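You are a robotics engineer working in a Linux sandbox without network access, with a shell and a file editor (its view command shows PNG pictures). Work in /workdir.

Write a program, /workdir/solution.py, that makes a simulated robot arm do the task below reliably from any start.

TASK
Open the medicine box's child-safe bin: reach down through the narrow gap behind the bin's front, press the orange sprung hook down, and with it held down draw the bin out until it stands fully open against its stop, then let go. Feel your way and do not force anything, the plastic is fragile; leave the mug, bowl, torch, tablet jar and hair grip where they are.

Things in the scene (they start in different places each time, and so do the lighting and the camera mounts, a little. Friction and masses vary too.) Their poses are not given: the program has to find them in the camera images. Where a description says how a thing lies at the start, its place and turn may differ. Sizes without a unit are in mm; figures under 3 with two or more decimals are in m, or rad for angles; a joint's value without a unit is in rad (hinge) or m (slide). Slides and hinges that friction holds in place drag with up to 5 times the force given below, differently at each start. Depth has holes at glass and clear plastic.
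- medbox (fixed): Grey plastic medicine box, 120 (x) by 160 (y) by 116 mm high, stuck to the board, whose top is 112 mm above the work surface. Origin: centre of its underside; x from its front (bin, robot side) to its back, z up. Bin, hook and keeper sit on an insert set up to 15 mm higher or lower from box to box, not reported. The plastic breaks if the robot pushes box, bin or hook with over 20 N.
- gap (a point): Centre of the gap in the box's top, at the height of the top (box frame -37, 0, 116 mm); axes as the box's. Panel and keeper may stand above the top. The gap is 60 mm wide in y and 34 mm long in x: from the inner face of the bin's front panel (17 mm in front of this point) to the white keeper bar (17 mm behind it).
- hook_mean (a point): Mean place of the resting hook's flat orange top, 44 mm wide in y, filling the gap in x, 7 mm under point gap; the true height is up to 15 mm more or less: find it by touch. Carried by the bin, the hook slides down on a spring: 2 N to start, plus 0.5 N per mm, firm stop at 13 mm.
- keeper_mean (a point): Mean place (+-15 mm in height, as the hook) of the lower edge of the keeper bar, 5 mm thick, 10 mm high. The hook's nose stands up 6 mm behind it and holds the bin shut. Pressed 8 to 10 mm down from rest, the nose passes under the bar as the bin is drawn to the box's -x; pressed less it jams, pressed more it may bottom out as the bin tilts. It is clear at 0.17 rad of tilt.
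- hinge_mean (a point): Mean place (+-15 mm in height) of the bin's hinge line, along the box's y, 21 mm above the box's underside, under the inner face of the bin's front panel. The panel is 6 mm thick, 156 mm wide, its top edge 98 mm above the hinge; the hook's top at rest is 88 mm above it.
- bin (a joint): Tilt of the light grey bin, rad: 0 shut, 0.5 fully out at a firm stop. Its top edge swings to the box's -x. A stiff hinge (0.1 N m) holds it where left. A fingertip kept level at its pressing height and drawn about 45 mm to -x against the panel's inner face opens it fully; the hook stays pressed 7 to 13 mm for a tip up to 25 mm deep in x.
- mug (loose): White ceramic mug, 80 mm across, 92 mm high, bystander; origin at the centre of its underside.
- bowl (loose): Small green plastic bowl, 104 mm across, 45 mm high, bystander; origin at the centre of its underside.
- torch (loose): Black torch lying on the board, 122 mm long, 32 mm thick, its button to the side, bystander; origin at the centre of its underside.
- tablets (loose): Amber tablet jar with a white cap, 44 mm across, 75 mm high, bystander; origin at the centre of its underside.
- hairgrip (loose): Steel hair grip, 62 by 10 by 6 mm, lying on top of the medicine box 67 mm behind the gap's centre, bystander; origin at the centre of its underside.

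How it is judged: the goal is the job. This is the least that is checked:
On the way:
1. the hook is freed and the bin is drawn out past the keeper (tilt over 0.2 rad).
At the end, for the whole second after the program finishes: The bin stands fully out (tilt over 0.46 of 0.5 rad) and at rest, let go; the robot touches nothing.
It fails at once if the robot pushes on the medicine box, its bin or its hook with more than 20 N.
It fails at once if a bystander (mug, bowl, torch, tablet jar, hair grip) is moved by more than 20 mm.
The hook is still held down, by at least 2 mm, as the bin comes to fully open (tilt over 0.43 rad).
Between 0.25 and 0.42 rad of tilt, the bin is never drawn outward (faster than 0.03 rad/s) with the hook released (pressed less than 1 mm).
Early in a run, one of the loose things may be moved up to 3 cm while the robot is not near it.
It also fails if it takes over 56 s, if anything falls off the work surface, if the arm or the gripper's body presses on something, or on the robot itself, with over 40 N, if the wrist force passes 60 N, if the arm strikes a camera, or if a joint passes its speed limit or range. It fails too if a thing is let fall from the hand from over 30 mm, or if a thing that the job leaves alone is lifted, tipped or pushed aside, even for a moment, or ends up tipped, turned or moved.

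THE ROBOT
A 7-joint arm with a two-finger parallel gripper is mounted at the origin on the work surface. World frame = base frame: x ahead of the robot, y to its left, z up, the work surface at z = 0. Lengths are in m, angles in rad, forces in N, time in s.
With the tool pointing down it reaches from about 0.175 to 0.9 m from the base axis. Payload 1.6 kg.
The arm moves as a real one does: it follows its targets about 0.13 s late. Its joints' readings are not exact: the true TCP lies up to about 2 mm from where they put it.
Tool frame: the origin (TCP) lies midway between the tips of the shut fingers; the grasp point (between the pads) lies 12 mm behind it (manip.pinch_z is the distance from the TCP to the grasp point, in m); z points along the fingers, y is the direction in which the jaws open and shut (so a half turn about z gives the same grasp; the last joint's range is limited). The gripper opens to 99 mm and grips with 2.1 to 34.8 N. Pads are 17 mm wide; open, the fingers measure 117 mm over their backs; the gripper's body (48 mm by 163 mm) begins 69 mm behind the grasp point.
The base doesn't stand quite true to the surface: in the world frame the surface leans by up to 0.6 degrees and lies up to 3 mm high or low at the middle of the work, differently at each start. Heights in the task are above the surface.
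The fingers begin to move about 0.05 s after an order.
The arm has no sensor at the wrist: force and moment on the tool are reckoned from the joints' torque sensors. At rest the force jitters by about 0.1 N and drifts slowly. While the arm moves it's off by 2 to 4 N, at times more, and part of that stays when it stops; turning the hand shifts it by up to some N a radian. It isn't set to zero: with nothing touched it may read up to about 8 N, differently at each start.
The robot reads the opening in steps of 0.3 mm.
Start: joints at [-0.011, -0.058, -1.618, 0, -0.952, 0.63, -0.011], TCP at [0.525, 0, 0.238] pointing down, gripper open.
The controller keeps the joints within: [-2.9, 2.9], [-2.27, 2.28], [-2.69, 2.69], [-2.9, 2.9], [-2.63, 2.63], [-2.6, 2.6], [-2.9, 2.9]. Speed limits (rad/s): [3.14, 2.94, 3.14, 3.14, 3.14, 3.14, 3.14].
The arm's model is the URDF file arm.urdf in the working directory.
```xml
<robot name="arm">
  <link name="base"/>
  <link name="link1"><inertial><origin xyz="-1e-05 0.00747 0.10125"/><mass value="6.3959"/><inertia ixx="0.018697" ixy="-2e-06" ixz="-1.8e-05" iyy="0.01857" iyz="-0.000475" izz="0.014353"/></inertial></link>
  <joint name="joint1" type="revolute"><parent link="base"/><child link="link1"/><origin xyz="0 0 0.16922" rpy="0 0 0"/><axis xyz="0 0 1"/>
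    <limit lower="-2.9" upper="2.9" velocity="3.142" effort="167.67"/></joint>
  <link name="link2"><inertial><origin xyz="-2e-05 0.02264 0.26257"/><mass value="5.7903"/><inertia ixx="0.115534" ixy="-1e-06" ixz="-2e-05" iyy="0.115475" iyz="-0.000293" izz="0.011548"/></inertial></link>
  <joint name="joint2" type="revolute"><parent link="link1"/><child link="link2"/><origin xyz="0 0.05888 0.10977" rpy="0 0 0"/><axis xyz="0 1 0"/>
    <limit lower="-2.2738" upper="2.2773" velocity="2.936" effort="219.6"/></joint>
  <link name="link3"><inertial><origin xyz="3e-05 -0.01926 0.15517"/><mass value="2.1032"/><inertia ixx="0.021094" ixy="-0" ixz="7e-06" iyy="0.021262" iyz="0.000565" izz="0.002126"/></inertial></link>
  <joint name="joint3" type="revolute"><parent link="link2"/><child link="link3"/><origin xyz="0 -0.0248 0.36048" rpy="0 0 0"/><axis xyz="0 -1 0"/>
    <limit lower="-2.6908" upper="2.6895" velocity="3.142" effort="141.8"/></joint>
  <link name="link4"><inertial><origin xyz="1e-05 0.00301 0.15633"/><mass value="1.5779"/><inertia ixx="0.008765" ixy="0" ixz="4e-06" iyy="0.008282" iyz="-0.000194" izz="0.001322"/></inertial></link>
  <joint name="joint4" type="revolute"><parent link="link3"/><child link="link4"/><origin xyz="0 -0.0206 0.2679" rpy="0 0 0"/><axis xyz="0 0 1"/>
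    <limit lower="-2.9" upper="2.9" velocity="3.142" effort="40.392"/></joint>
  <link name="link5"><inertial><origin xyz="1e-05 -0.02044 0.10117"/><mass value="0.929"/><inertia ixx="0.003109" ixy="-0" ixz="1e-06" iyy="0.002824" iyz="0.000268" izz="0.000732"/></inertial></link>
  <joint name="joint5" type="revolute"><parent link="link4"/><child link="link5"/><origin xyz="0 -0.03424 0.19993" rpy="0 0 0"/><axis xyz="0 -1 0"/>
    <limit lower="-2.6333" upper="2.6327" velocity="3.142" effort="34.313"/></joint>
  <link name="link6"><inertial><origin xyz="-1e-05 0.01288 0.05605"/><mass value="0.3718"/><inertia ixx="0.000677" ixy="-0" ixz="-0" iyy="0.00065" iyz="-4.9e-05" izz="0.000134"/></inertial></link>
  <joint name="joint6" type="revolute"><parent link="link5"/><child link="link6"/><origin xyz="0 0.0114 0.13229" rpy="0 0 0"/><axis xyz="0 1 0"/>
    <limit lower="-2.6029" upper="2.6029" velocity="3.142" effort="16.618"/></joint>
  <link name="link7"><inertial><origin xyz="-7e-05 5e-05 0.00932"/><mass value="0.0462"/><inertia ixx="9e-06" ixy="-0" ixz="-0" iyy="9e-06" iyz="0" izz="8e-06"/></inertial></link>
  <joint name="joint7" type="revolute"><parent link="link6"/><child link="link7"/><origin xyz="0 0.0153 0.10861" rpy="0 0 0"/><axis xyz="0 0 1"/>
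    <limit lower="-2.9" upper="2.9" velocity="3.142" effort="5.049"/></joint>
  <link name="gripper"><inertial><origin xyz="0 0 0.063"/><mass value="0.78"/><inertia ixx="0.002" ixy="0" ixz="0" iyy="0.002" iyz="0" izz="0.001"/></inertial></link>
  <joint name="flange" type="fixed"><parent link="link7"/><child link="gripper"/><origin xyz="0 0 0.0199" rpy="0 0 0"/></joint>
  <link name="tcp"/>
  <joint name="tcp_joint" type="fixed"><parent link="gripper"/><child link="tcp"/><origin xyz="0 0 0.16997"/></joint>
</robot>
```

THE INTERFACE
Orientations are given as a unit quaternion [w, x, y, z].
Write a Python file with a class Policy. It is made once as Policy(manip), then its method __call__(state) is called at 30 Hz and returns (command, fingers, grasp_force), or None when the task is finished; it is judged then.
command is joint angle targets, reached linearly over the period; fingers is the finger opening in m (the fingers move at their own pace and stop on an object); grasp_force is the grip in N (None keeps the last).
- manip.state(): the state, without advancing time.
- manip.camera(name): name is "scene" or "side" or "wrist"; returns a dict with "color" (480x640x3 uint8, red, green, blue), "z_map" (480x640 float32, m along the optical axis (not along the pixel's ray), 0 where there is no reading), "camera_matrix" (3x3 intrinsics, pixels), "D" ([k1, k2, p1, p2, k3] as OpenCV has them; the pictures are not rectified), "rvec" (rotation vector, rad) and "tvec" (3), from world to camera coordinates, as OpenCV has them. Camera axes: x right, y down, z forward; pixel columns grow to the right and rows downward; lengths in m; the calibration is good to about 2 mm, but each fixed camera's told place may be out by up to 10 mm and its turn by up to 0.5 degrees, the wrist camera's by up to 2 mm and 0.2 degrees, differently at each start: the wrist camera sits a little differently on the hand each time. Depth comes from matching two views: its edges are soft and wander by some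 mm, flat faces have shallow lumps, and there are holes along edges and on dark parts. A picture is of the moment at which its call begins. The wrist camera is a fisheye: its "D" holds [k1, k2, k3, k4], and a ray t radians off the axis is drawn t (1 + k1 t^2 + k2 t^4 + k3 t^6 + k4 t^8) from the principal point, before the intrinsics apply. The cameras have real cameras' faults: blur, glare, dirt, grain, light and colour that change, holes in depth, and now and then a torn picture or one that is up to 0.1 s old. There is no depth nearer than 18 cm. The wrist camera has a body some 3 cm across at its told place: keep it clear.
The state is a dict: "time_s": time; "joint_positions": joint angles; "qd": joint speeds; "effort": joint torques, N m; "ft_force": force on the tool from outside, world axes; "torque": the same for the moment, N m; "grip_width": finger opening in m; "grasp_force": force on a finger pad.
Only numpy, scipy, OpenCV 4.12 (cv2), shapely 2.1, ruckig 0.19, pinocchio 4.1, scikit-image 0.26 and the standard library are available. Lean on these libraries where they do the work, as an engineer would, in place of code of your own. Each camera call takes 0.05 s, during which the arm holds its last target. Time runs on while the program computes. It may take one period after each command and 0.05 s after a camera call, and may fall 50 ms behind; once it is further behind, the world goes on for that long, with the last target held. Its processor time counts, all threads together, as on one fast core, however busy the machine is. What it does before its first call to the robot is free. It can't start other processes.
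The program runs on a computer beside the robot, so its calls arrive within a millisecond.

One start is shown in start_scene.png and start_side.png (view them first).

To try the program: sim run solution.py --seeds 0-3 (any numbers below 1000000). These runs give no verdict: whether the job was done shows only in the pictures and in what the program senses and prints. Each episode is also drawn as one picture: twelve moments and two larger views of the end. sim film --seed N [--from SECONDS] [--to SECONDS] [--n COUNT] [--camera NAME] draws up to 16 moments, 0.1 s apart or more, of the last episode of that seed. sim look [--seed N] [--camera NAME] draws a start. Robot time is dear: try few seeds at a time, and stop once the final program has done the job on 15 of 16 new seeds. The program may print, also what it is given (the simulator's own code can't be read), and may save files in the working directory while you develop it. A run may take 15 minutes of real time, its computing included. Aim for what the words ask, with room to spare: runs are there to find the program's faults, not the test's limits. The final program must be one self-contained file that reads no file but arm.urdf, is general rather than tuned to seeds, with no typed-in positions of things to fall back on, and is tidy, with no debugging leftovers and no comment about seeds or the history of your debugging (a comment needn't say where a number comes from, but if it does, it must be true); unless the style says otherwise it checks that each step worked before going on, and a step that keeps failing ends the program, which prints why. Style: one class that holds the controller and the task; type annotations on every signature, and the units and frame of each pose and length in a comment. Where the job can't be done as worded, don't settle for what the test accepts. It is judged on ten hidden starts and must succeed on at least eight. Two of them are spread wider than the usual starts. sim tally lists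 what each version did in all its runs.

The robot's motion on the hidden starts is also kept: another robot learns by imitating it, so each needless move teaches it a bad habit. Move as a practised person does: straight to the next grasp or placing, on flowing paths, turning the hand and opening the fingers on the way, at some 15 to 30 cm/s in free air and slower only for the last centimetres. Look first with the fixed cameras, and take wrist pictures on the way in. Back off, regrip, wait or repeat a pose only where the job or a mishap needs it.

View /workdir/start_scene.png

View /workdir/start_side.png

```bash
cd /workdir; ls -la; sim --help; cat arm.urdf | head -50; nproc; python3 --version
```

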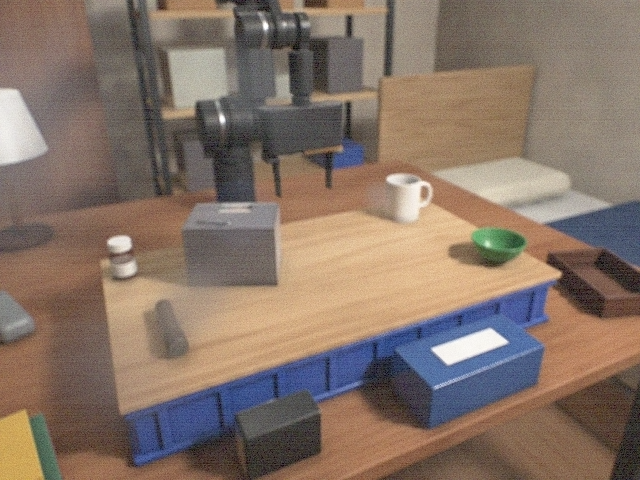

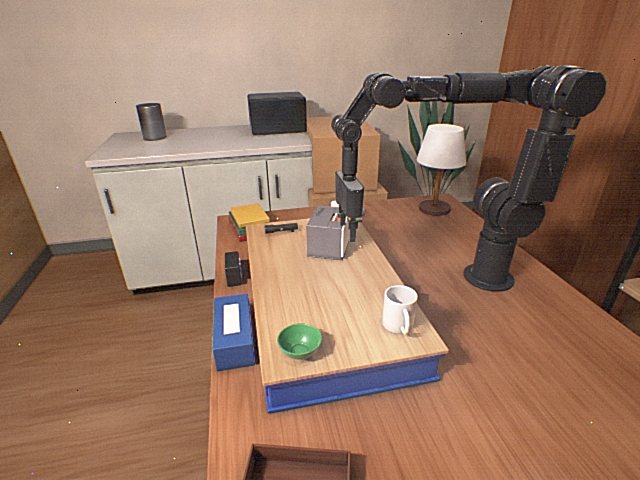

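```text
total 1108
drwxr-xr-x  3 agent agent   4096 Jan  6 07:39 .
drwxr-xr-x 23 root  root    4096 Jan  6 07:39 ..
-rw-r--r--  1 agent agent   3472 Jan  1  1970 arm.urdf
drwxr-xr-x  2 agent agent   4096 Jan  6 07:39 pics
-rw-r--r--  1 agent agent 614654 Jan  1  1970 start_scene.png
-rw-r--r--  1 agent agent 495985 Jan  1  1970 start_side.png
usage: sim [-h] {run,look,film,tally} ...

positional arguments:
  {run,look,film,tally}

options:
  -h, --help            show this help message and exit
<robot name="arm">
  <link name="base"/>
  <link name="link1"><inertial><origin xyz="-1e-05 0.00747 0.10125"/><mass value="6.3959"/><inertia ixx="0.018697" ixy="-2e-06" ixz="-1.8e-05" iyy="0.01857" iyz="-0.000475" izz="0.014353"/></inertial></link>
  <joint name="joint1" type="revolute"><parent link="base"/><child link="link1"/><origin xyz="0 0 0.16922" rpy="0 0 0"/><axis xyz="0 0 1"/>
    <limit lower="-2.9" upper="2.9" velocity="3.142" effort="167.67"/></joint>
  <link name="link2"><inertial><origin xyz="-2e-05 0.02264 0.26257"/><mass value="5.7903"/><inertia ixx="0.115534" ixy="-1e-06" ixz="-2e-05" iyy="0.115475" iyz="-0.000293" izz="0.011548"/></inertial></link>
  <joint name="joint2" type="revolute"><parent link="link1"/><child link="link2"/><origin xyz="0 0.05888 0.10977" rpy="0 0 0"/><axis xyz="0 1 0"/>
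    <limit lower="-2.2738" upper="2.2773" velocity="2.936" effort="219.6"/></joint>
  <link name="link3"><inertial><origin xyz="3e-05 -0.01926 0.15517"/><mass value="2.1032"/><inertia ixx="0.021094" ixy="-0" ixz="7e-06" iyy="0.021262" iyz="0.000565" izz="0.002126"/></inertial></link>
  <joint name="joint3" type="revolute"><parent link="link2"/><child link="link3"/><origin xyz="0 -0.0248 0.36048" rpy="0 0 0"/><axis xyz="0 -1 0"/>
    <limit lower="-2.6908" upper="2.6895" velocity="3.142" effort="141.8"/></joint>
  <link name="link4"><inertial><origin xyz="1e-05 0.00301 0.15633"/><mass value="1.5779"/><inertia ixx="0.008765" ixy="0" ixz="4e-06" iyy="0.008282" iyz="-0.000194" izz="0.001322"/></inertial></link>
  <joint name="joint4" type="revolute"><parent link="link3"/><child link="link4"/><origin xyz="0 -0.0206 0.2679" rpy="0 0 0"/><axis xyz="0 0 1"/>
    <limit lower="-2.9" upper="2.9" velocity="3.142" effort="40.392"/></joint>
  <link name="link5"><inertial><origin xyz="1e-05 -0.02044 0.10117"/><mass value="0.929"/><inertia ixx="0.003109" ixy="-0" ixz="1e-06" iyy="0.002824" iyz="0.000268" izz="0.000732"/></inertial></link>
  <joint name="joint5" type="revolute"><parent link="link4"/><child link="link5"/><origin xyz="0 -0.03424 0.19993" rpy="0 0 0"/><axis xyz="0 -1 0"/>
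    <limit lower="-2.6333" upper="2.6327" velocity="3.142" effort="34.313"/></joint>
  <link name="link6"><inertial><origin xyz="-1e-05 0.01288 0.05605"/><mass value="0.3718"/><inertia ixx="0.000677" ixy="-0" ixz="-0" iyy="0.00065" iyz="-4.9e-05" izz="0.000134"/></inertial></link>
  <joint name="joint6" type="revolute"><parent link="link5"/><child link="link6"/><origin xyz="0 0.0114 0.13229" rpy="0 0 0"/><axis xyz="0 1 0"/>
    <limit lower="-2.6029" upper="2.6029" velocity="3.142" effort="16.618"/></joint>
  <link name="link7"><inertial><origin xyz="-7e-05 5e-05 0.00932"/><mass value="0.0462"/><inertia ixx="9e-06" ixy="-0" ixz="-0" iyy="9e-06" iyz="0" izz="8e-06"/></inertial></link>
  <joint name="joint7" type="revolute"><parent link="link6"/><child link="link7"/><origin xyz="0 0.0153 0.10861" rpy="0 0 0"/><axis xyz="0 0 1"/>
    <limit lower="-2.9" upper="2.9" velocity="3.142" effort="5.049"/></joint>
  <link name="gripper"><inertial><origin xyz="0 0 0.063"/><mass value="0.78"/><inertia ixx="0.002" ixy="0" ixz="0" iyy="0.002" iyz="0" izz="0.001"/></inertial></link>
  <joint name="flange" type="fixed"><parent link="link7"/><child link="gripper"/><origin xyz="0 0 0.0199" rpy="0 0 0"/></joint>
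  <link name="tcp"/>
  <joint name="tcp_joint" type="fixed"><parent link="gripper"/><child link="tcp"/><origin xyz="0 0 0.16997"/></joint>
</robot>4
Python 3.13.15
```

```bash
cd /workdir; sim run --help; sim look --help; sim film --help; ls pics; sim look --seed 1 --camera wrist; sim look --seed 2; python3 -c "import matplotlib; print('mpl')"; pip list 2>/dev/null
```

```text
usage: sim run [-h] [--seeds SEEDS] [--film] program

positional arguments:
  program

options:
  -h, --help     show this help message and exit
  --seeds SEEDS
  --film
usage: sim look [-h] [--seed SEED] [--camera CAMERA]

options:
  -h, --help       show this help message and exit
  --seed SEED
  --camera CAMERA
usage: sim film [-h] [--seed SEED] [--from START] [--to STOP] [--n N]
                [--camera CAMERA]

options:
  -h, --help       show this help message and exit
  --seed SEED
  --from START
  --to STOP
  --n N
  --camera CAMERA
picture: /workdir/pics/look_1.png
picture: /workdir/pics/look_2.png
Traceback (most recent call last):
  File "<string>", line 1, in <module>
    import matplotlib; print('mpl')
    ^^^^^^^^^^^^^^^^^
ModuleNotFoundError: No module named 'matplotlib'
```

View /workdir/pics/look_1.png

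View /workdir/pics/look_2.png

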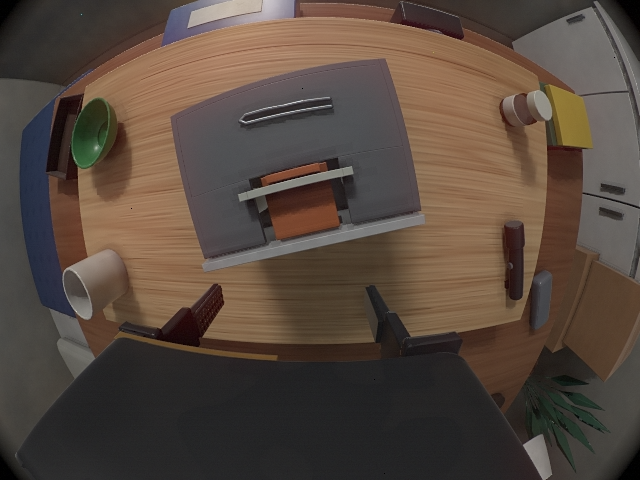

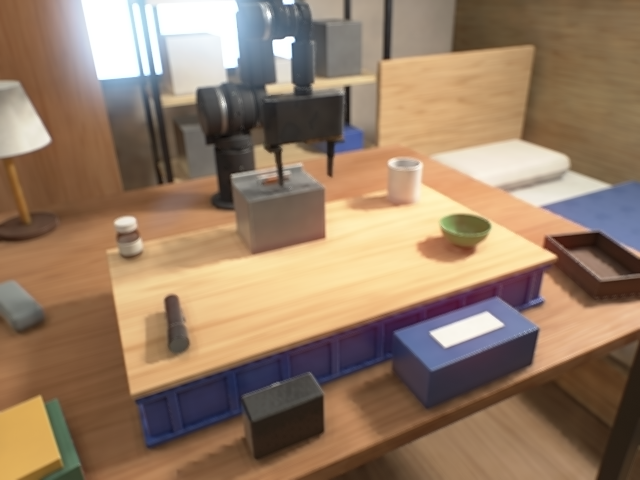

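```bash
cd /workdir; mkdir -p data dev; cat > dev/grab.py <<'E'
import numpy as np, pickle, time, os
class Policy:
    def __init__(s, manip):
        s.m=manip
    def __call__(s, st):
        d={n:s.m.camera(n) for n in ("scene","side","wrist")}
        d['st']=st
        n=len([f for f in os.listdir('/workdir/data') if f.startswith('g')])
        pickle.dump(d,open(f'/workdir/data/g{time.time():.2f}.pkl','wb'))
        print(st, s.m.pinch_z, [a for a in dir(s.m) if a[0]!='_'])
        for n in ("scene","side","wrist"): print(n,{k:v for k,v in d[n].items() if k not in('color','z_map')})
        return None
E
time sim run dev/grab.py --seeds 0-7 2>&1 | head -120; ls data pics
```

```text
seed 0: ran (1.45 s)
  peaks (forces smoothed over 0.04 s; joint_speed as a share of its limit): {'wrist_N': 0.01, 'joint_speed': 0.0}
  printed:
    {'time_s': 0.0, 'joint_positions': array([-1.12987986e-02, -5.75907468e-02, -1.61771633e+00,  6.66094687e-05,
           -9.51953616e-01,  6.29807001e-01, -1.12978307e-02]), 'qd': array([-1.39709248e-03, -6.03473100e-04, -3.39108143e-04, -3.76079133e-04,
           -6.21699906e-04,  2.12473636e-03,  1.92161803e-05]), 'effort': array([ -0.77155142, -21.35138118,  22.67086986,  -1.14253712,
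             0.98075719,   0.47946825,   0.08381759]), 'ft_force': array([ 1.55155567,  1.10368248, -1.72884303]), 'torque': array([ 0.26670986, -0.28936959,  0.05408804]), 'grasp_force': 0.0, 'grip_width': 0.099209} 0.0115 ['Unreachable', 'camera', 'pinch_z', 'state']
    scene {'camera_matrix': array([[493.69,   0.  , 316.42],
           [  0.  , 493.69, 217.2 ],
           [  0.  ,   0.  ,   1.  ]]), 'D': array([0., 0., 0., 0., 0.]), 'rvec': array([ 1.76326121,  1.10873476, -0.68892269]), 'tvec': array([-0.26281307, -0.04191823,  1.50490374])}
    side {'camera_matrix': array([[390.05,   0.  , 321.43],
           [  0.  , 389.66, 240.47],
           [  0.  ,   0.  ,   1.  ]]), 'D': array([-5.334e-02,  6.130e-02,  9.000e-05,  2.300e-04, -2.032e-02]), 'rvec': array([ 0.24689028,  2.6070644 , -1.50609064]), 'tvec': array([0.59143434, 0.133499  , 1.34717586])}
    wrist {'camera_matrix': array([[248.172,   0.   , 319.1  ],
           [  0.   , 248.196, 248.336],
           [  0.   ,   0.   ,   1.   ]]), 'D': array([-2.252e-02,  2.300e-03, -1.790e-03, -1.000e-05]), 'rvec': array([-2.06299119,  2.06445495,  0.30633857]), 'tvec': array([-0.01666793,  0.46463756,  0.54635807])}
seed 1: ran (1.45 s)
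  peaks (forces smoothed over 0.04 s; joint_speed as a share of its limit): {'wrist_N': 0.01, 'joint_speed': 0.0}
  printed:
    {'time_s': 0.0, 'joint_positions': array([-1.12991266e-02, -5.75904723e-02, -1.61849016e+00,  6.23843686e-05,
           -9.51955025e-01,  6.29816922e-01, -1.13008838e-02]), 'qd': array([-1.09401198e-03,  2.90674778e-05,  1.82310661e-03,  6.69525834e-04,
            8.99888813e-04,  1.94292321e-03,  4.56038737e-04]), 'effort': array([ 1.00086545e+00, -2.04194767e+01,  2.14509050e+01,  9.84349640e-02,
            1.62800596e+00, -1.77707489e-02,  2.24271718e-01]), 'ft_force': array([-0.35460039, -2.39145159, -0.48194064]), 'torque': array([-0.06913293, -0.03876193,  0.20210034]), 'grasp_force': 0.0, 'grip_width': 0.099209} 0.0115 ['Unreachable', 'camera', 'pinch_z', 'state']
    scene {'camera_matrix': array([[493.69,   0.  , 316.42],
           [  0.  , 493.69, 217.2 ],
           [  0.  ,   0.  ,   1.  ]]), 'D': array([0., 0., 0., 0., 0.]), 'rvec': array([ 1.74357616,  1.06109706, -0.69639818]), 'tvec': array([-0.28157506, -0.02794115,  1.49678437])}
    side {'camera_matrix': array([[390.05,   0.  , 321.43],
           [  0.  , 389.66, 240.47],
           [  0.  ,   0.  ,   1.  ]]), 'D': array([-5.334e-02,  6.130e-02,  9.000e-05,  2.300e-04, -2.032e-02]), 'rvec': array([ 0.30816257,  2.61149337, -1.51741644]), 'tvec': array([0.58868795, 0.10541018, 1.37085879])}
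    wrist {'camera_matrix': array([[248.172,   0.   , 319.1  ],
           [  0.   , 248.196, 248.336],
           [  0.   ,   0.   ,   1.   ]]), 'D': array([-2.252e-02,  2.300e-03, -1.790e-03, -1.000e-05]), 'rvec': array([-2.06254213,  2.0640083 ,  0.30710839]), 'tvec': array([-0.01666413,  0.46416026,  0.54620126])}
seed 2: ran (1.45 s)
  peaks (forces smoothed over 0.04 s; joint_speed as a share of its limit): {'wrist_N': 0.01, 'joint_speed': 0.0}
  printed:
    {'time_s': 0.0, 'joint_positions': array([-1.12953425e-02, -5.75903661e-02, -1.61848824e+00,  6.69895485e-05,
           -9.51949278e-01,  6.29810546e-01, -1.12995156e-02]), 'qd': array([ 7.60436201e-04,  4.89689834e-04,  1.21202864e-03, -8.26615266e-04,
            2.33896576e-04, -2.82923148e-04,  9.63180289e-05]), 'effort': array([-2.61767297e-01, -2.15412303e+01,  2.21100572e+01, -5.06922348e-01,
            1.67309672e+00, -2.11393150e-02,  7.06877805e-03]), 'ft_force': array([-0.13279944,  0.18983342, -1.84006439]), 'torque': array([-0.14706094,  0.01489447,  0.00870548]), 'grasp_force': 0.0, 'grip_width': 0.099209} 0.0115 ['Unreachable', 'camera', 'pinch_z', 'state']
    scene {'camera_matrix': array([[493.69,   0.  , 316.42],
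           [  0.  , 493.69, 217.2 ],
           [  0.  ,   0.  ,   1.  ]]), 'D': array([0., 0., 0., 0., 0.]), 'rvec': array([ 1.7655401 ,  1.1097255 , -0.72342473]), 'tvec': array([-0.24340612, -0.05456372,  1.51149678])}
    side {'camera_matrix': array([[390.05,   0.  , 321.43],
           [  0.  , 389.66, 240.47],
           [  0.  ,   0.  ,   1.  ]]), 'D': array([-5.334e-02,  6.130e-02,  9.000e-05,  2.300e-04, -2.032e-02]), 'rvec': array([ 0.25141513,  2.64400042, -1.4900977 ]), 'tvec': array([0.61119378, 0.11836567, 1.37235132])}
    wrist {'camera_matrix': array([[248.172,   0.   , 319.1  ],
           [  0.   , 248.196, 248.336],
           [  0.   ,   0.   ,   1.   ]]), 'D': array([-2.252e-02,  2.300e-03, -1.790e-03, -1.000e-05]), 'rvec': array([-2.0625556 ,  2.06401641,  0.30709552]), 'tvec': array([-0.01666193,  0.46417104,  0.54619723])}
seed 3: ran (1.45 s)
  peaks (forces smoothed over 0.04 s; joint_speed as a share of its limit): {'wrist_N': 0.01, 'joint_speed': 0.0}
  printed:
    {'time_s': 0.0, 'joint_positions': array([-1.12990956e-02, -5.75905267e-02, -1.61848905e+00,  6.44482844e-05,
           -9.51941922e-01,  6.29801444e-01, -1.12991438e-02]), 'qd': array([ 1.47241893e-04,  6.84141191e-04, -1.48459573e-04, -6.67835955e-04,
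           -3.12684144e-04, -8.54700016e-04, -5.92275647e-05]), 'effort': array([-4.23343925e-01, -2.00162978e+01,  1.98645936e+01, -8.75842939e-01,
            1.11684458e+00,  1.37994124e-01, -1.27919612e-02]), 'ft_force': array([0.92812417, 0.88334497, 1.8193328 ]), 'torque': array([ 0.06946679,  0.01010876, -0.04945899]), 'grasp_force': 0.0, 'grip_width': 0.099209} 0.0115 ['Unreachable', 'camera', 'pinch_z', 'state']
    scene {'camera_matrix': array([[493.69,   0.  , 316.42],
           [  0.  , 493.69, 217.2 ],
           [  0.  ,   0.  ,   1.  ]]), 'D': array([0., 0., 0., 0., 0.]), 'rvec': array([ 1.77455039,  1.11402632, -0.69831964]), 'tvec': array([-0.25115591, -0.07137004,  1.5128071 ])}
    side {'camera_matrix': array([[390.05,   0.  , 321.43],
           [  0.  , 389.66, 240.47],
           [  0.  ,   0.  ,   1.  ]]), 'D': array([-5.334e-02,  6.130e-02,  9.000e-05,  2.300e-04, -2.032e-02]), 'rvec': array([ 0.26567971,  2.59875179, -1.55763224]), 'tvec': array([0.57890933, 0.14572339, 1.35424671])}
    wrist {'camera_matrix': array([[248.172,   0.   , 319.1  ],
           [  0.   , 248.196, 248.336],
           [  0.   ,   0.   ,   1.   ]]), 'D': array([-2.252e-02,  2.300e-03, -1.790e-03, -1.000e-05]), 'rvec': array([-2.06255763,  2.06402474,  0.30708264]), 'tvec': array([-0.01666382,  0.4641791 ,  0.5461935 ])}
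seed 4: ran (1.45 s)
  peaks (forces smoothed over 0.04 s; joint_speed as a share of its limit): {'wrist_N': 0.01, 'joint_speed': 0.0}
  printed:
    {'time_s': 0.0, 'joint_positions': array([-1.12992295e-02, -5.75904194e-02, -1.61848944e+00,  6.37667627e-05,
           -9.51953688e-01,  6.29814036e-01, -1.13021848e-02]), 'qd': array([-3.70838072e-04, -6.08236075e-04, -5.70696309e-04,  2.29164329e-04,
            3.14837740e-04, -8.48772354e-05, -2.87081367e-04]), 'effort': array([  0.49696516, -20.74999932,  22.68265417,  -0.1090063 ,
             2.85241318,  -0.92633242,   0.04620265]), 'ft_force': array([-3.31590471, -1.08429488, -0.5391654 ]), 'torque': array([-0.17189659,  0.52248288,  0.06924007]), 'grasp_force': 0.0, 'grip_width': 0.099209} 0.0115 ['Unreachable', 'camera', 'pinch_z', 'state']
    scene {'camera_matrix': array([[493.69,   0.  , 316.42],
           [  0.  , 493.69, 217.2 ],
           [  0.  ,   0.  ,   1.  ]]), 'D': array([0., 0., 0., 0., 0.]), 'rvec': array([ 1.74650493,  1.08750154, -0.73619648]), 'tvec': array([-0.26090526, -0.00256915,  1.51086015])}
    side {'camera_matrix': array([[390.05,   0.  , 321.43],
           [  0.  , 389.66, 240.47],
           [  0.  ,   0.  ,   1.  ]]), 'D': array([-5.334e-02,  6.130e-02,  9.000e-05,  2.300e-04, -2.032e-02]), 'rvec': array([ 0.31182123,  2.59031715, -1.49070827]), 'tvec': array([0.56623147, 0.13231802, 1.37560958])}
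    wrist {'camera_matrix': array([[248.172,   0.   , 319.1  ],
           [  0.   , 248.196, 248.336],
           [  0.   ,   0.   ,   1.   ]]), 'D': array([-2.252e-02,  2.300e-03, -1.790e-03, -1.000e-05]), 'rvec': array([-2.06254336,  2.06401055,  0.30710393]), 'tvec': array([-0.01666457,  0.46416289,  0.54620034])}
seed 5: ran (1.45 s)
  peaks (forces smoothed over 0.04 s; joint_speed as a share of its limit): {'wrist_N': 0.01, 'joint_speed': 0.0}
  printed:
    {'time_s': 0.0, 'joint_positions': array([-1.12956496e-02, -5.75909592e-02, -1.61771796e+00,  6.58261874e-05,
           -9.51948783e-01,  6.29808234e-01, -1.13027006e-02]), 'qd': array([-6.93856708e-04, -1.17400499e-03,  9.54754038e-04,  6.41869456e-05,
            2.98612386e-05, -2.15652423e-03, -7.69536259e-04]), 'effort': array([  0.56822199, -20.9549453 ,  22.96499025,  -0.1694767 ,
             1.85703147,  -0.28951069,  -0.17025159]), 'ft_force': array([-0.52884055, -1.01383939, -0.48077563]), 'torque': array([-0.23031325,  0.22021514, -0.20292728]), 'grasp_force': 0.0, 'grip_width': 0.099209} 0.0115 ['Unreachable', 'camera', 'pinch_z', 'state']
    scene {'camera_matrix': array([[493.69,   0.  , 316.42],
           [  0.  , 493.69, 217.2 ],
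           [  0.  ,   0.  ,   1.  ]]), 'D': array([0., 0., 0., 0., 0.]), 'rvec': array([ 1.74151137,  1.10228309, -0.68406491]), 'tvec': array([-0.26596055, -0.03860112,  1.50743385])}
    side {'camera_matrix': array([[390.05,   0.  , 321.43],
           [  0.  , 389.66, 240.47],
           [  0.  ,   0.  ,   1.  ]]), 'D': array([-5.334e-02,  6.130e-02,  9.000e-05,  2.300e-04, -2.032e-02]), 'rvec': array([ 0.30043498,  2.62573532, -1.52622692]), 'tvec': array([0.58885219, 0.12462177, 1.35568365])}
    wrist {'camera_matrix': array([[248.172,   0.   , 319.1  ],
           [  0.   , 248.196, 248.336],
           [  0.   ,   0.   ,   1.   ]]), 'D': array([-2.252e-02,  2.300e-03, -1.790e-03, -1.000e-05]), 'rvec': array([-2.06299536,  2.06445618,  0.30633644]), 'tvec': array([-0.01666671,  0.46463955,  0.5463577 ])}
seed 6: ran (1.45 s)
  peaks (forces smoothed over 0.04 s; joint_speed as a share of its limit): {'wrist_N': 0.01, 'joint_speed': 0.0}
  printed:
    {'time_s': 0.0, 'joint_positions': array([-1.12996063e-02, -5.75919403e-02, -1.61848992e+00,  6.40799766e-05,
           -9.51956282e-01,  6.29817219e-01, -1.13001451e-02]), 'qd': array([ 6.99456841e-05, -7.92649207e-04, -1.77495236e-03, -5.14309194e-05,
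            1.01431282e-03, -2.16997475e-04,  9.69165464e-05]), 'effort': array([ -1.3498689 , -20.22705948,  21.01130225,  -1.3776792 ,
             1.41031458,   0.05846764,   0.20815444]), 'ft_force': array([0.19948073, 2.06489111, 0.07456248]), 'torque': array([ 0.32072115, -0.03608014,  0.2043342 ]), 'grasp_force': 0.0, 'grip_width': 0.099209} 0.0115 ['Unreachable', 'camera', 'pinch_z', 'state']
    scene {'camera_matrix': array([[493.69,   0.  , 316.42],
           [  0.  , 493.69, 217.2 ],
           [  0.  ,   0.  ,   1.  ]]), 'D': array([0., 0., 0., 0., 0.]), 'rvec': array([ 1.7610968 ,  1.0878913 , -0.69286487]), 'tvec': array([-0.27732654, -0.03381039,  1.50462256])}
    side {'camera_matrix': array([[390.05,   0.  , 321.43],
           [  0.  , 389.66, 240.47],
           [  0.  ,   0.  ,   1.  ]]), 'D': array([-5.334e-02,  6.130e-02,  9.000e-05,  2.300e-04, -2.032e-02]), 'rvec': array([ 0.2679685 ,  2.57981429, -1.5216355 ]), 'tvec': array([0.56896997, 0.15896599, 1.36903251])}
    wrist {'camera_matrix': array([[248.172,   0.   , 319.1  ],
           [  0.   , 248.196, 248.336],
           [  0.   ,   0.   ,   1.   ]]), 'D': array([-2.252e-02,  2.300e-03, -1.790e-03, -1.000e-05]), 'rvec': array([-2.06254465,  2.06400861,  0.30710788]), 'tvec': array([-0.01666329,  0.46416138,  0.54620068])}
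seed 7: ran (1.45 s)
  peaks (forces smoothed over 0.04 s; joint_speed as a share of its limit): {'wrist_N': 0.01, 'joint_speed': 0.0}
  printed:
    {'time_s': 0.0, 'joint_positions': array([-1.12979585e-02, -5.75893218e-02, -1.61771868e+00,  6.49182707e-05,
           -9.51950032e-01,  6.29805173e-01, -1.13001692e-02]), 'qd': array([ 4.97479971e-05,  1.16180994e-04,  1.55341593e-03, -9.43363179e-04,
            6.97076541e-04,  1.46839641e-03, -5.30149242e-04]), 'effort': array([  0.50965857, -20.74532052,  22.1466006 ,  -0.10787921,
             1.27071527,   0.11770973,   0.11928812]), 'ft_force': array([ 0.55152401, -1.33843897, -0.0752234 ]), 'torque': array([-0.15605474, -0.0631552 ,  0.10246641]), 'grasp_force': 0.0, 'grip_width': 0.099209} 0.0115 ['Unreachable', 'camera', 'pinch_z', 'state']
    scene {'camera_matrix': array([[493.69,   0.  , 316.42],
data:
g1799221256.00.pkl
g1799221256.01.pkl
g1799221256.47.pkl
g1799221256.49.pkl
g1799221259.68.pkl
g1799221259.73.pkl
g1799221260.12.pkl
g1799221260.39.pkl

pics:
look_1.png
look_2.png

real	0m7.618s
user	0m0.024s
sys	0m0.005s
```

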